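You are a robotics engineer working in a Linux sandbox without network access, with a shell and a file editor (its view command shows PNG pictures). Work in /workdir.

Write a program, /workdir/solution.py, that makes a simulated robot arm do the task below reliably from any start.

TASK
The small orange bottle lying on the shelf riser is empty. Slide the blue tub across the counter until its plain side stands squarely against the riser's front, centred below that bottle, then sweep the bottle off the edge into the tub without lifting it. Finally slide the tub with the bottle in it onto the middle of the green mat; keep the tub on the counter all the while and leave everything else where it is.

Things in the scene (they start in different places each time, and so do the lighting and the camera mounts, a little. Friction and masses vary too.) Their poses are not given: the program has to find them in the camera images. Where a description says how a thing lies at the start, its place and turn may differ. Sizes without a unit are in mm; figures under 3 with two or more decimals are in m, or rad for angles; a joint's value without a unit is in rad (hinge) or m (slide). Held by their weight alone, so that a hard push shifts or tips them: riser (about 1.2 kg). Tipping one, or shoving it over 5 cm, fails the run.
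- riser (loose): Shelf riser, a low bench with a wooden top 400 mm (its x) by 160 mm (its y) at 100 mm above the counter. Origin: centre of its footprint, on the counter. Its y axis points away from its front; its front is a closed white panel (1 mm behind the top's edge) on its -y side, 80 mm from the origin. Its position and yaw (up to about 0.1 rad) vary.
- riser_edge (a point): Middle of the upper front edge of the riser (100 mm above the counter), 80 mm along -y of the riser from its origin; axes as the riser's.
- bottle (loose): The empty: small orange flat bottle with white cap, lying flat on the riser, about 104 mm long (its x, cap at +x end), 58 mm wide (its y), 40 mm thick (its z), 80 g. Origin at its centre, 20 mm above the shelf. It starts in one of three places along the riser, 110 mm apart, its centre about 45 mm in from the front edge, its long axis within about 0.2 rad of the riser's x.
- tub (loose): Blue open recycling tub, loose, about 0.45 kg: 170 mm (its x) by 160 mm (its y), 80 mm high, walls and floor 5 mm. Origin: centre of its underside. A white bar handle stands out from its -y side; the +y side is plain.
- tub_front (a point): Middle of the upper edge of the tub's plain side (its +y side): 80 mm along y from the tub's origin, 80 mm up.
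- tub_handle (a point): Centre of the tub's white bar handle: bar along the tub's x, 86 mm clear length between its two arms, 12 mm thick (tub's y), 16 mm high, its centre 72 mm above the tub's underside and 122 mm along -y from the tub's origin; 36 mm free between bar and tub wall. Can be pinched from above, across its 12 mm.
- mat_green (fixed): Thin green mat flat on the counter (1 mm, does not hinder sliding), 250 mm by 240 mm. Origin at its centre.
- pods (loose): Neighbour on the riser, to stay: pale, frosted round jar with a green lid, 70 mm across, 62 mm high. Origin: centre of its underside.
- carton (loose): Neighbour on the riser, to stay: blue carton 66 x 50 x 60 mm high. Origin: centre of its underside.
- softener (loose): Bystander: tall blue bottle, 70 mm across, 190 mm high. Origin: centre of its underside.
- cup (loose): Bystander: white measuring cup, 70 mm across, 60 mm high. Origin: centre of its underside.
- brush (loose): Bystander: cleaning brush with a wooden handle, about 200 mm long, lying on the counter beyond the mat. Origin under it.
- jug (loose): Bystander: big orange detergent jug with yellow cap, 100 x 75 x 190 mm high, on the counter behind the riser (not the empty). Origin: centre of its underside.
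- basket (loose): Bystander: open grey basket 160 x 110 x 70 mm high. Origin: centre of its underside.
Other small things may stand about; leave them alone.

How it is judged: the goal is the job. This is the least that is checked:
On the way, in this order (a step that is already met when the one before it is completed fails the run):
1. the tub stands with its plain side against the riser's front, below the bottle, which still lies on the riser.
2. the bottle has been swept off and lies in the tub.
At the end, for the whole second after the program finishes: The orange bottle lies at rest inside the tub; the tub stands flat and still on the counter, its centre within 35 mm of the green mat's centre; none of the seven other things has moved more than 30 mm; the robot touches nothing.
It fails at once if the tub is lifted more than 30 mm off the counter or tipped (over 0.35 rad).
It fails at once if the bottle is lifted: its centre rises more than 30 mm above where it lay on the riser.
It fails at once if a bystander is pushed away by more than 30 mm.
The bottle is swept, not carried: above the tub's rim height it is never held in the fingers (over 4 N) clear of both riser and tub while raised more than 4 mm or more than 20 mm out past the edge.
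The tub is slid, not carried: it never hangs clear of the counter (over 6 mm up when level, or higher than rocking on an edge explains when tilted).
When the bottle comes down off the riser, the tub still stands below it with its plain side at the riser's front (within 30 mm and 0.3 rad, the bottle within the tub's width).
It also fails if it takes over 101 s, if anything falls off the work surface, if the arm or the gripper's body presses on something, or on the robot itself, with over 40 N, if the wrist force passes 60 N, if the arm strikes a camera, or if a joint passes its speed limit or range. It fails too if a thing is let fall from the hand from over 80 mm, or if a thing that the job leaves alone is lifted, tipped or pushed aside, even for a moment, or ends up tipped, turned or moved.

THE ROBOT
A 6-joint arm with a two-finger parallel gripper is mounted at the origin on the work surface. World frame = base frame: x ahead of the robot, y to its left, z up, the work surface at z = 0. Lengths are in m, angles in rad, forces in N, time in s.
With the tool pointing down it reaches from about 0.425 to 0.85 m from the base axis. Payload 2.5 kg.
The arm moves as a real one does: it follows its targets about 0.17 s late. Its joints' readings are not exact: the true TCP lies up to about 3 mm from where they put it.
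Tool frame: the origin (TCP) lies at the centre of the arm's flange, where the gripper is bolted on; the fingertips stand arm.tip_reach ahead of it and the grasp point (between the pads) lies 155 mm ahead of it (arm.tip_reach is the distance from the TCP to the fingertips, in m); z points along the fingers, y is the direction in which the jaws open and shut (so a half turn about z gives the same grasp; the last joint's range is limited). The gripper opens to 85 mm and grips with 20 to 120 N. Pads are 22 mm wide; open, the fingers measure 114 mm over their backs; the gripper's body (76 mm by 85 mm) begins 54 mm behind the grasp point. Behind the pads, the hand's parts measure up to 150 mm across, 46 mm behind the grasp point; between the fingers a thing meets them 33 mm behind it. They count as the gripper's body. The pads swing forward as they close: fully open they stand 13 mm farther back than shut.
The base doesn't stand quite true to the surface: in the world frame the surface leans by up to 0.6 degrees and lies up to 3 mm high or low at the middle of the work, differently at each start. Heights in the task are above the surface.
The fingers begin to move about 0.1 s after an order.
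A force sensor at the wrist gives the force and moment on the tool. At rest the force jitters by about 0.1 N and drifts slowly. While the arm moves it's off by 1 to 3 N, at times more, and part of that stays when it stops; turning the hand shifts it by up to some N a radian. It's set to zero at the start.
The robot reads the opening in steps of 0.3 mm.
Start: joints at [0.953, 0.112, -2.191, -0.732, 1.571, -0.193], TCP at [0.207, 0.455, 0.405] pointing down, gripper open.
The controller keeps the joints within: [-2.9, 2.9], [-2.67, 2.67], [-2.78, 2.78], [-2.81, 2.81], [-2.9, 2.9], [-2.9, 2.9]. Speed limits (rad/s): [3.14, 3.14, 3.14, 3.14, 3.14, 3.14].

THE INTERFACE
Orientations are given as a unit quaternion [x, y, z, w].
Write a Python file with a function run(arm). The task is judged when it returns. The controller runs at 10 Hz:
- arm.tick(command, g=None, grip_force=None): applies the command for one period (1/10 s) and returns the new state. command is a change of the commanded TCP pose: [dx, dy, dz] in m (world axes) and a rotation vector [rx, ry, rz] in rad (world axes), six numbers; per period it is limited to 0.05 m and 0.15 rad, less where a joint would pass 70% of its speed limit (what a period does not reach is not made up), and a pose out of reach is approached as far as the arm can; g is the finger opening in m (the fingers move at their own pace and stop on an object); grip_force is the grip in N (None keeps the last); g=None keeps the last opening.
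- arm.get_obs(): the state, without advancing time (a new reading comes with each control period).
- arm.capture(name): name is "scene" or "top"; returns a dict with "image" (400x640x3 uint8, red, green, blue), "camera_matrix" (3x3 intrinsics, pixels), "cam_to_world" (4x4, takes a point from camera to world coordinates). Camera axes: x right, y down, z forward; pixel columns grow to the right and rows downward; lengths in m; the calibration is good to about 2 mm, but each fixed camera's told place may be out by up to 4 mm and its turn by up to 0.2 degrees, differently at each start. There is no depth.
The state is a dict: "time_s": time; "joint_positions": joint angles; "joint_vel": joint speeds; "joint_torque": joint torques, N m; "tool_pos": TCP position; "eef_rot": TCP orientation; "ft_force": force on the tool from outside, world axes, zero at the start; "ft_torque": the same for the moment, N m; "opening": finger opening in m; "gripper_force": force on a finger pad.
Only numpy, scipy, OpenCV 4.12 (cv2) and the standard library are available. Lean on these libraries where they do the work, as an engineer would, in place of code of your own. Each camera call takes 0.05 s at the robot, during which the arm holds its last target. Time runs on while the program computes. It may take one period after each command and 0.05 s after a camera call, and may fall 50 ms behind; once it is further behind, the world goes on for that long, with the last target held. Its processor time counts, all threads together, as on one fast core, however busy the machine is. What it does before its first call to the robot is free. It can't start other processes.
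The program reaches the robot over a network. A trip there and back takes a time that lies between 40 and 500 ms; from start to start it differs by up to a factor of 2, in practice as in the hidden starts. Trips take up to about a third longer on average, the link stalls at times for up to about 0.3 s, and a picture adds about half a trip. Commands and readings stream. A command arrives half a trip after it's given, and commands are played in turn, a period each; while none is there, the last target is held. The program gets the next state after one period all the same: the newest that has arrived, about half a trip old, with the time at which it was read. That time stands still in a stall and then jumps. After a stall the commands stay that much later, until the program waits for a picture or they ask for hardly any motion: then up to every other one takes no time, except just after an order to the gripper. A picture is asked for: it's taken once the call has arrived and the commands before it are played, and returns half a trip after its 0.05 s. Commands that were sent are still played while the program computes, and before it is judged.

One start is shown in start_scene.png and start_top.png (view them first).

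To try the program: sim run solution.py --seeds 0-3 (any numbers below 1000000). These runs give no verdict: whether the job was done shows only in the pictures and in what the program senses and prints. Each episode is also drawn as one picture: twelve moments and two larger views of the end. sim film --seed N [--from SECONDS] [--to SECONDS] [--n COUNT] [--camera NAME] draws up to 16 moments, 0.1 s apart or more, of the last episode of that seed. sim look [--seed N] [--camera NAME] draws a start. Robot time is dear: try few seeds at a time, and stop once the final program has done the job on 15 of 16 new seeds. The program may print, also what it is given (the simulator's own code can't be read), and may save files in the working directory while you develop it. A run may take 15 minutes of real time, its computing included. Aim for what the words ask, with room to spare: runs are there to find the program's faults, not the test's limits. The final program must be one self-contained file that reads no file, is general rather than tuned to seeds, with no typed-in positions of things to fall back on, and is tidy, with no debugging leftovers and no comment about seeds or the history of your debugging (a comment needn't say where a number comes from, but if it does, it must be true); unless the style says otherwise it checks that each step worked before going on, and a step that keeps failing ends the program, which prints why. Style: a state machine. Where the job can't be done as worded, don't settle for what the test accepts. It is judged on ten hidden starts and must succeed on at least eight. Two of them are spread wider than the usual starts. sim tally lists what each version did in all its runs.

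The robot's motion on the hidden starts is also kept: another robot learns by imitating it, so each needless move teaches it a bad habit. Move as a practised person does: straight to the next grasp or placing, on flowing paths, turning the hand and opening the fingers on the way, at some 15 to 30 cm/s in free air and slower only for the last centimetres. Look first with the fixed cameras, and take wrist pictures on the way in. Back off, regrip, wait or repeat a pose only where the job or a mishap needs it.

View /workdir/start_scene.png

View /workdir/start_top.png

```bash
cd /workdir; ls -la; sim --help; sim run --help; sim look --help; sim film --help; nproc; python3 -c "import cv2,scipy,numpy;print(cv2.__version__,scipy.__version__,numpy.__version__)"
```

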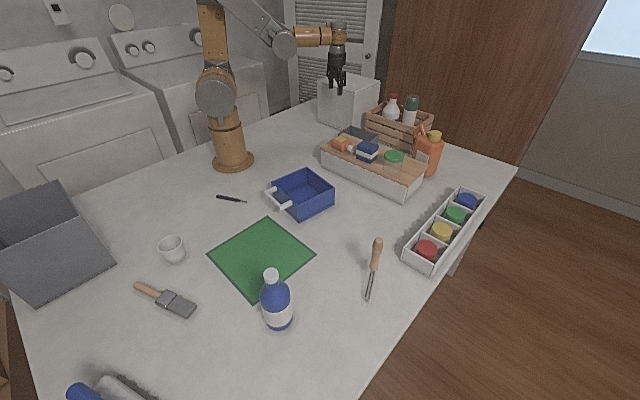

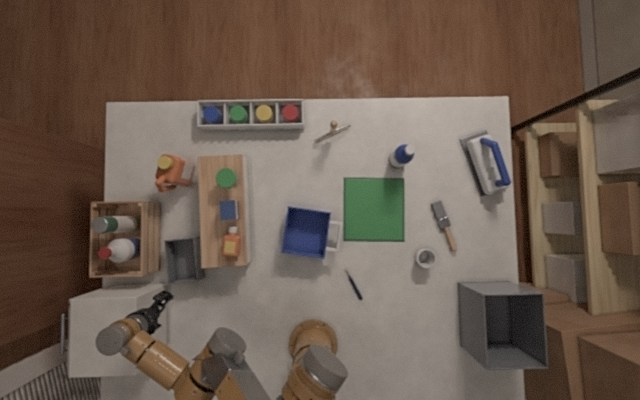

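```text
total 728
drwxr-xr-x  3 agent agent   4096 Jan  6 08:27 .
drwxr-xr-x 23 root  root    4096 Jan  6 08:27 ..
drwxr-xr-x  2 agent agent   4096 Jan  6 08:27 pics
-rw-r--r--  1 agent agent 389560 Jan  1  1970 start_scene.png
-rw-r--r--  1 agent agent 339074 Jan  1  1970 start_top.png
usage: sim [-h] {run,look,film,tally} ...

positional arguments:
  {run,look,film,tally}

options:
  -h, --help            show this help message and exit
usage: sim run [-h] [--seeds SEEDS] [--film] program

positional arguments:
  program

options:
  -h, --help     show this help message and exit
  --seeds SEEDS
  --film
usage: sim look [-h] [--seed SEED] [--camera CAMERA]

options:
  -h, --help       show this help message and exit
  --seed SEED
  --camera CAMERA
usage: sim film [-h] [--seed SEED] [--from START] [--to STOP] [--n N]
                [--camera CAMERA]

options:
  -h, --help       show this help message and exit
  --seed SEED
  --from START
  --to STOP
  --n N
  --camera CAMERA
4
4.12.0 1.16.1 2.3.5
```

```bash
cd /workdir; mkdir -p data; cat > grab.py <<'E'
import numpy as np, pickle, time, os
def run(arm):
    o=arm.get_obs()
    d={n:arm.capture(n) for n in("scene","top")}
    d['obs']=o; d['tip']=arm.tip_reach
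    k=len(os.listdir('data'))
    pickle.dump(d,open(f'data/{k}.pkl','wb'))
    if k<2:
        print(o,arm.tip_reach,[a for a in dir(arm) if a[0]!='_'])
        for n in("scene","top"): print(d[n]['camera_matrix'],d[n]['cam_to_world'])
E
time sim run grab.py --seeds 0-3; ls data pics; sim tally
```

```text
seed 0: ran (2.16 s)
  peaks (forces smoothed over 0.04 s; joint_speed as a share of its limit): {'wrist_N': 0.04, 'joint_speed': 0.0}
seed 1: ran (1.94 s)
  peaks (forces smoothed over 0.04 s; joint_speed as a share of its limit): {'wrist_N': 0.03, 'joint_speed': 0.0}
seed 2: ran (1.87 s)
  peaks (forces smoothed over 0.04 s; joint_speed as a share of its limit): {'wrist_N': 0.03, 'joint_speed': 0.0}
  printed:
    {'time_s': 0.0, 'joint_positions': array([ 0.95254468,  0.11154228, -2.19105284, -0.72715988,  1.57077407,
           -0.19245544]), 'joint_vel': array([-0.00018824, -0.00073623,  0.00107494,  0.00117811,  0.00096058,
           -0.00119369]), 'joint_torque': array([ 5.84389257e-02, -3.05380361e+01,  2.22301030e+01, -5.89177765e+00,
           -3.16556528e-03, -3.90437846e-02]), 'tool_pos': array([0.206335  , 0.45513196, 0.4036291 ]), 'eef_rot': array([ 0.84054696,  0.54173373, -0.00214983,  0.00087077]), 'ft_force': array([0., 0., 0.]), 'ft_torque': array([-0.00016457,  0.00155744,  0.00117446]), 'gripper_force': 0.0, 'opening': 0.085466} 0.1734 ['IKError', 'capture', 'get_obs', 'tick', 'tip_reach']
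    [[285.10464992   0.         317.51493004]
     [  0.         285.10464992 200.75214816]
     [  0.           0.           1.        ]] [[ 0.71409348  0.47501733 -0.51422663  1.01401707]
     [ 0.69994392 -0.49728121  0.51263038 -0.51440706]
     [-0.01220692 -0.72599582 -0.68759077  0.69581327]
     [ 0.          0.          0.          1.        ]]
    [[328.31538753   0.         321.962436  ]
     [  0.         328.31538753 196.61960318]
     [  0.           0.           1.        ]] [[ 0.01487511 -0.99627561  0.08493321  0.4546179 ]
     [-0.99971013 -0.01642692 -0.01760147 -0.0356612 ]
     [ 0.01893111 -0.08464676 -0.99623117  1.28526547]
     [ 0.          0.          0.          1.        ]]
seed 3: ran (1.95 s)
  peaks (forces smoothed over 0.04 s; joint_speed as a share of its limit): {'wrist_N': 0.02, 'joint_speed': 0.0}
  printed:
    {'time_s': 0.0, 'joint_positions': array([ 0.95244419,  0.11652651, -2.19108474, -0.7272011 ,  1.57083002,
           -0.19250077]), 'joint_vel': array([-6.21971377e-04,  7.32356300e-04,  5.14469811e-04,  1.12988360e-03,
           -5.32394565e-05, -8.74012704e-04]), 'joint_torque': array([ 2.55688499e-01, -2.61746504e+01,  2.21252978e+01, -5.79136097e+00,
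            3.21844624e-02, -7.78472475e-03]), 'tool_pos': array([0.20663062, 0.45546821, 0.40117832]), 'eef_rot': array([ 0.8405545 ,  0.54170566, -0.00447029,  0.00176721]), 'ft_force': array([0., 0., 0.]), 'ft_torque': array([-0.0084396 ,  0.00132187,  0.00643372]), 'gripper_force': 0.0, 'opening': 0.085466} 0.1734 ['IKError', 'capture', 'get_obs', 'tick', 'tip_reach']
    [[285.10464992   0.         317.51493004]
     [  0.         285.10464992 200.75214816]
     [  0.           0.           1.        ]] [[ 0.7172098   0.48252253 -0.50277441  1.00687067]
     [ 0.69684161 -0.49176179  0.52209397 -0.52747672]
     [ 0.00467686 -0.72480504 -0.68893815  0.70080952]
     [ 0.          0.          0.          1.        ]]
    [[328.31538753   0.         321.962436  ]
     [  0.         328.31538753 196.61960318]
     [  0.           0.           1.        ]] [[ 0.02343674 -0.99765443  0.06431446  0.45738152]
     [-0.99965011 -0.02259734  0.01374815 -0.04736536]
     [-0.01226257 -0.06461417 -0.99783498  1.28406367]
     [ 0.          0.          0.          1.        ]]
4 run
data:
0.pkl
1.pkl
2.pkl
3.pkl

pics:
version 1, grab.py: 4 runs, on seeds 0-3; peak wrist force 0 N, highest fall 0 mm, largest shift of a thing to be left alone 0 mm
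The program as it stands hasn't run.

real	0m6.980s
user	0m0.042s
sys	0m0.004s
```

```bash
cd /workdir; sed -i "s/k=len(os.listdir('data'))/k=int(abs(d['top']['cam_to_world'][0,3])*1e7)/" grab.py; sim run grab.py --seeds 4-15 | grep -c ran; ls data; sim look --seed 1; sim look --seed 1 --camera foo; cat > view.py <<'E'
import pickle,glob,cv2,numpy as np
fs=sorted(glob.glob('data/*.pkl'))
for n,(x0,x1,y0,y1) in (('top',(130,470,90,330)),('scene',(170,510,90,330))):
  for j in range(0,len(fs),8):
    ims=[]
    for f in fs[j:j+8]:
        d=pickle.load(open(f,'rb')); im=cv2.resize(d[n]['image'][y0:y1,x0:x1,::-1],None,fx=1.5,fy=1.5,interpolation=cv2.INTER_CUBIC)
        cv2.putText(im,f[5:-4],(5,20),0,.6,(0,0,255),2); ims.append(im)
    while len(ims)<9: ims.append(ims[0]*0)
    cv2.imwrite(f'pics/all_{n}{j//8}.png',np.vstack([np.hstack(ims[i:i+3]) for i in (0,3,6)]))
E
python3 view.py
```

View /workdir/pics/all_top0.png

View /workdir/pics/all_scene0.png

View /workdir/pics/all_top1.png

View /workdir/pics/all_scene1.png

```text
12
0.pkl
1.pkl
2.pkl
3.pkl
4385684.pkl
4492019.pkl
4501870.pkl
4554259.pkl
4563543.pkl
4584209.pkl
4639149.pkl
4717104.pkl
4826067.pkl
4879691.pkl
4916172.pkl
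4932686.pkl
picture: /workdir/pics/look_1.png
refused: cameras: scene, top
```

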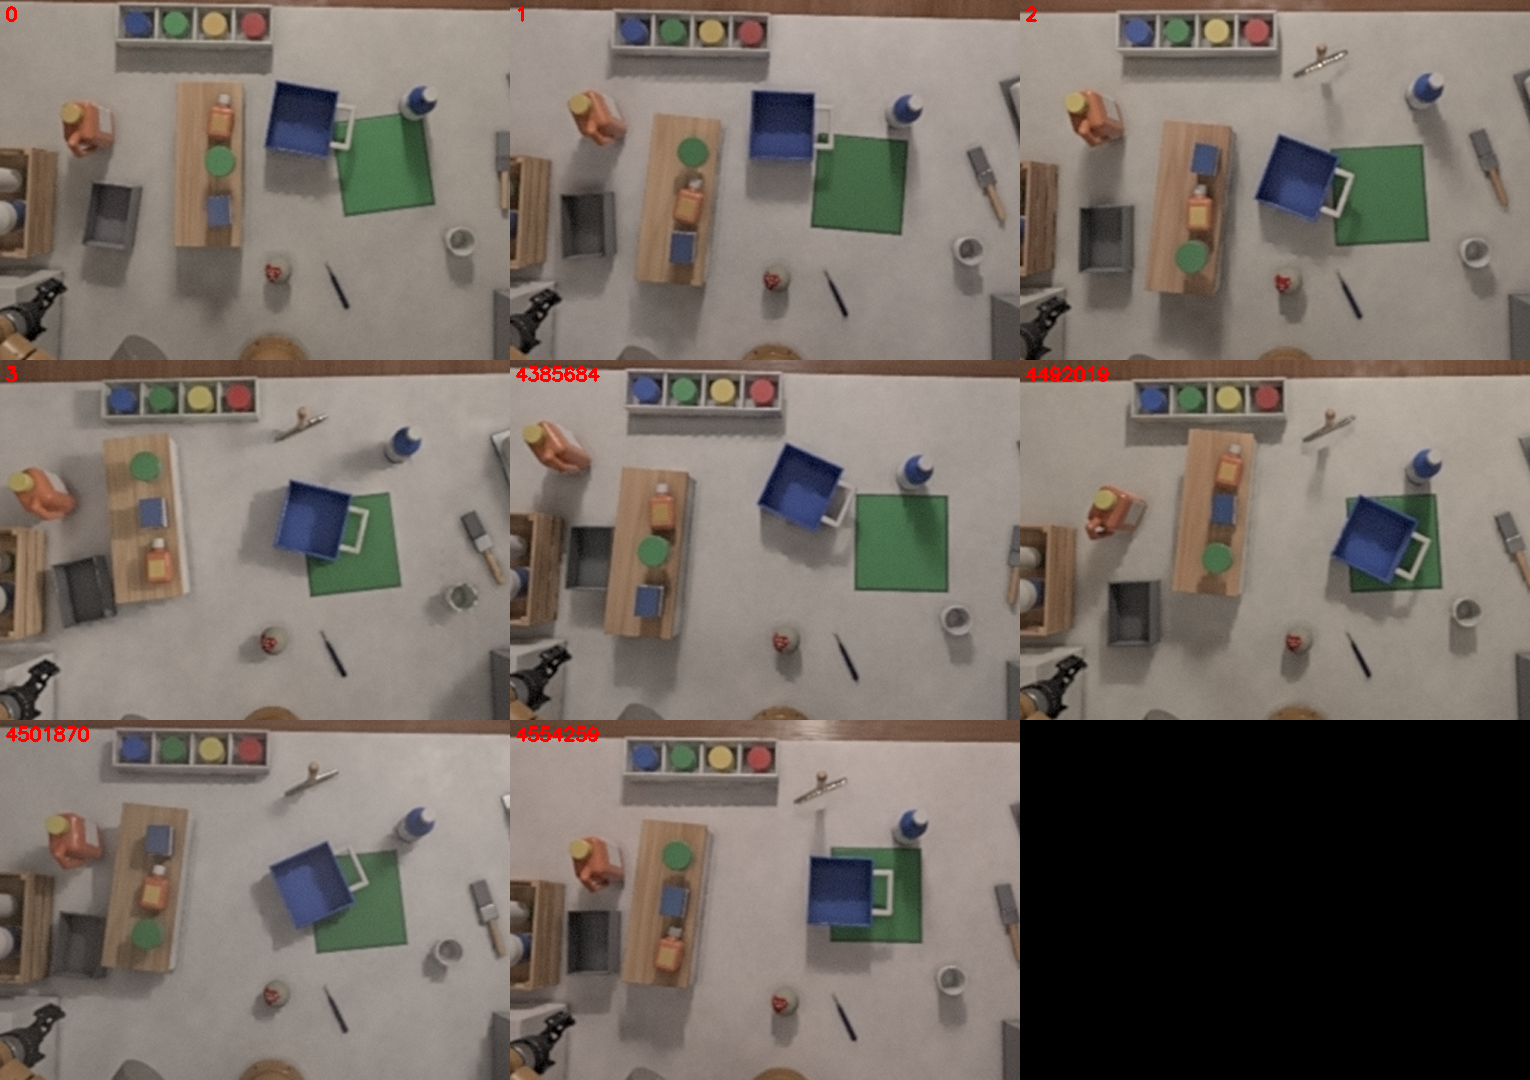

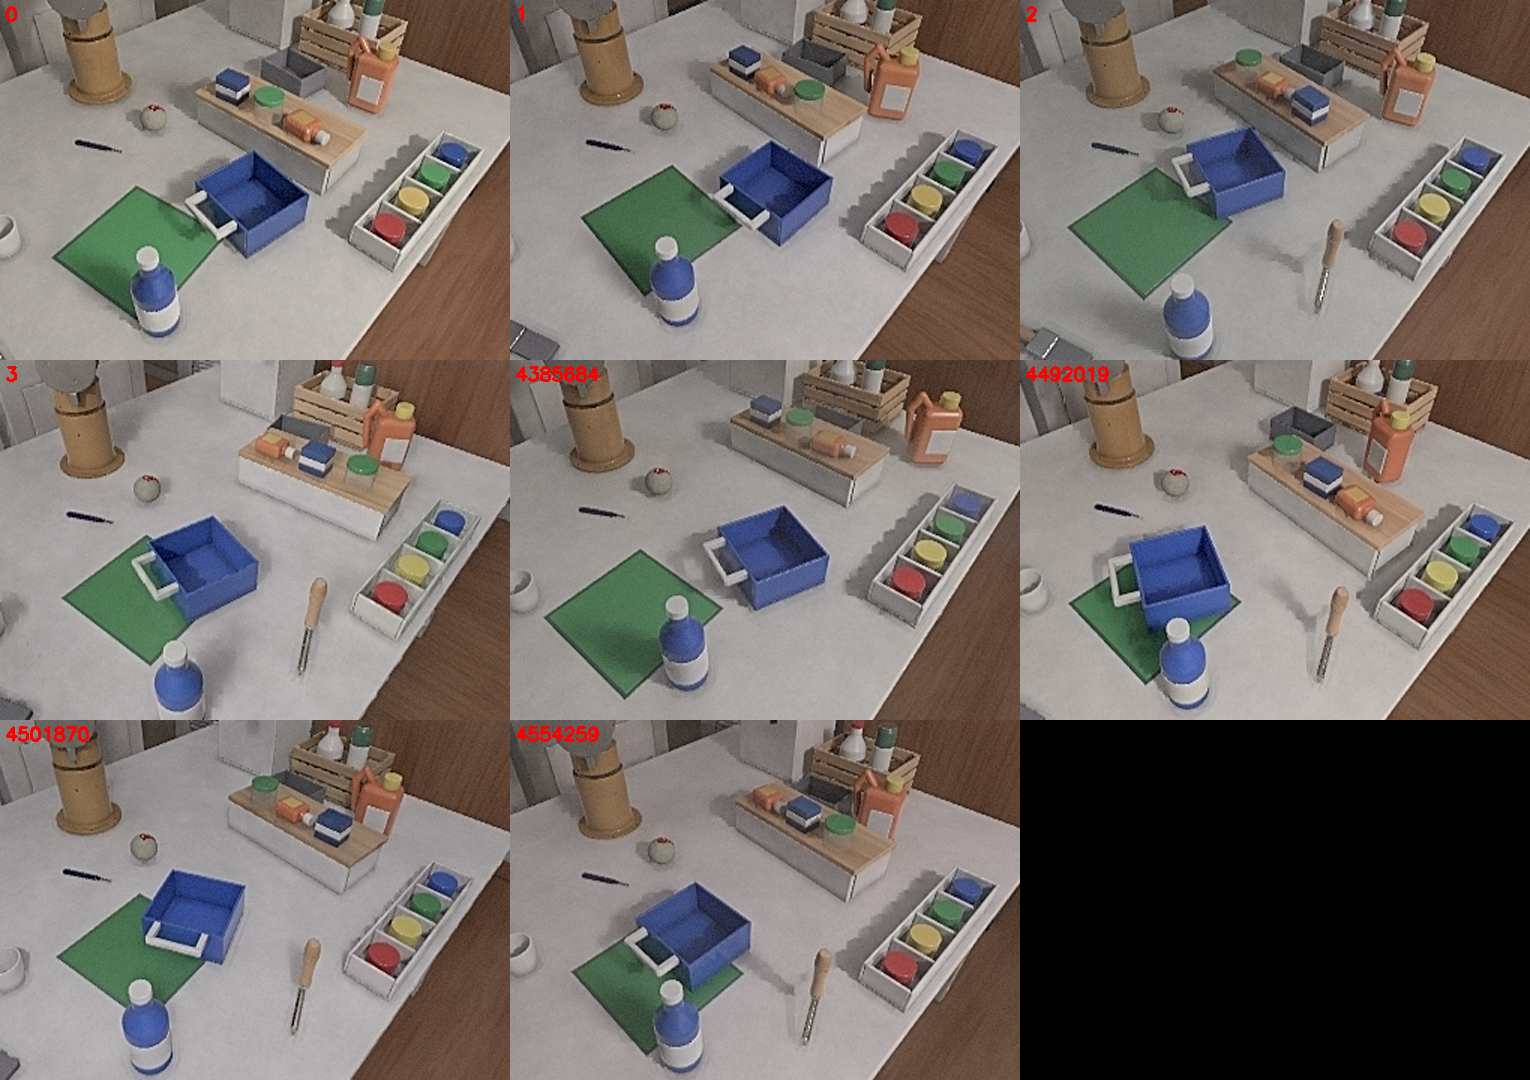

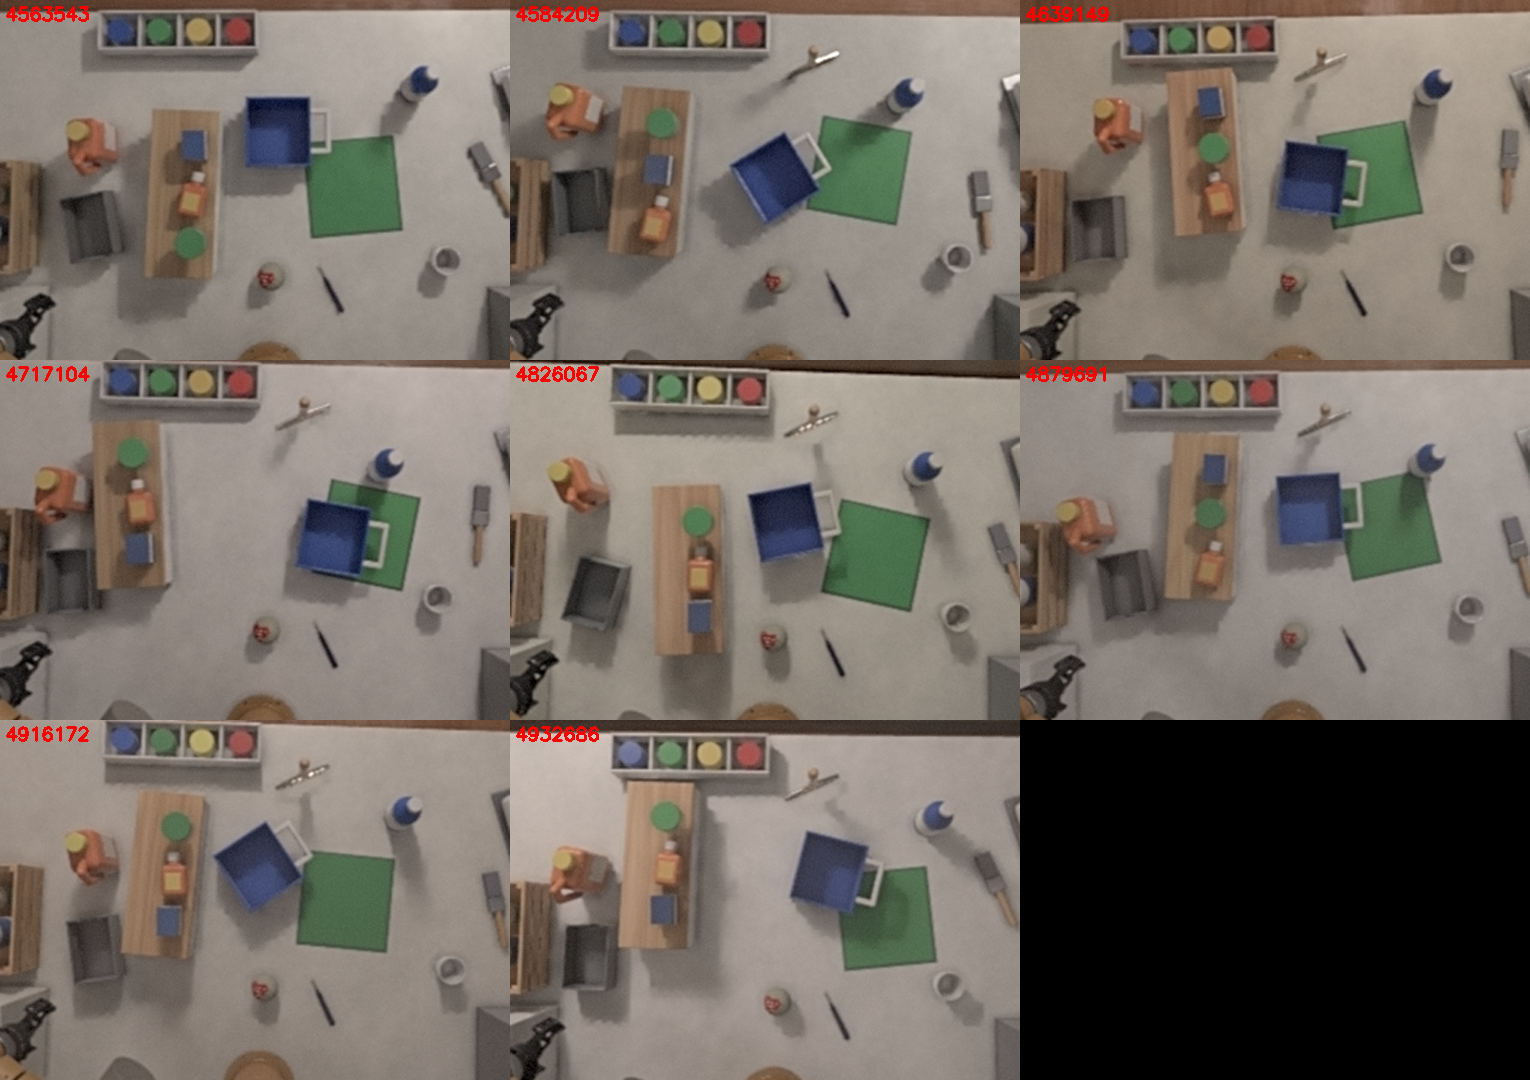

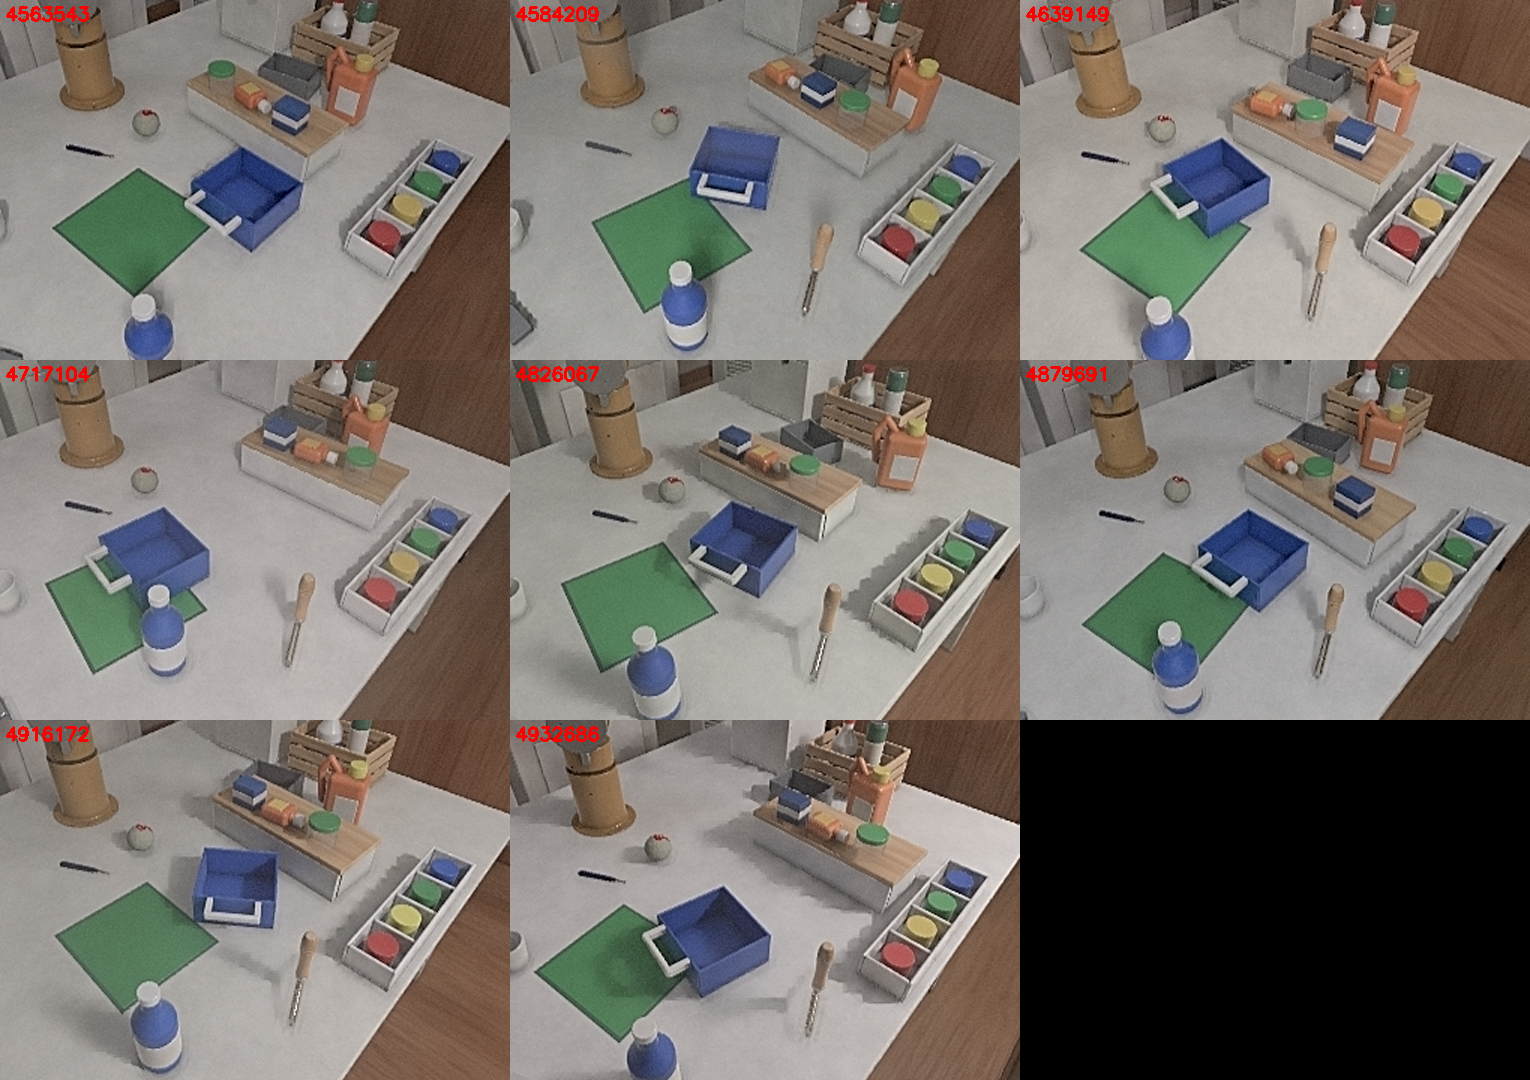

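```bash
cd /workdir; cat > z.py <<'E'
import pickle,cv2,numpy as np
rows=[]
for f in ('3','4385684'):
    d=pickle.load(open(f'data/{f}.pkl','rb'))
    rows.append(np.hstack([cv2.resize(d[n]['image'][y0:y0+140,x0:x0+200,::-1],None,fx=4.5,fy=4.5,interpolation=cv2.INTER_CUBIC) for n,x0,y0 in(('top',180,135),('scene',250,120))]))
cv2.imwrite('pics/z.png',np.vstack(rows))
E
python3 z.py
```

View /workdir/pics/z.png

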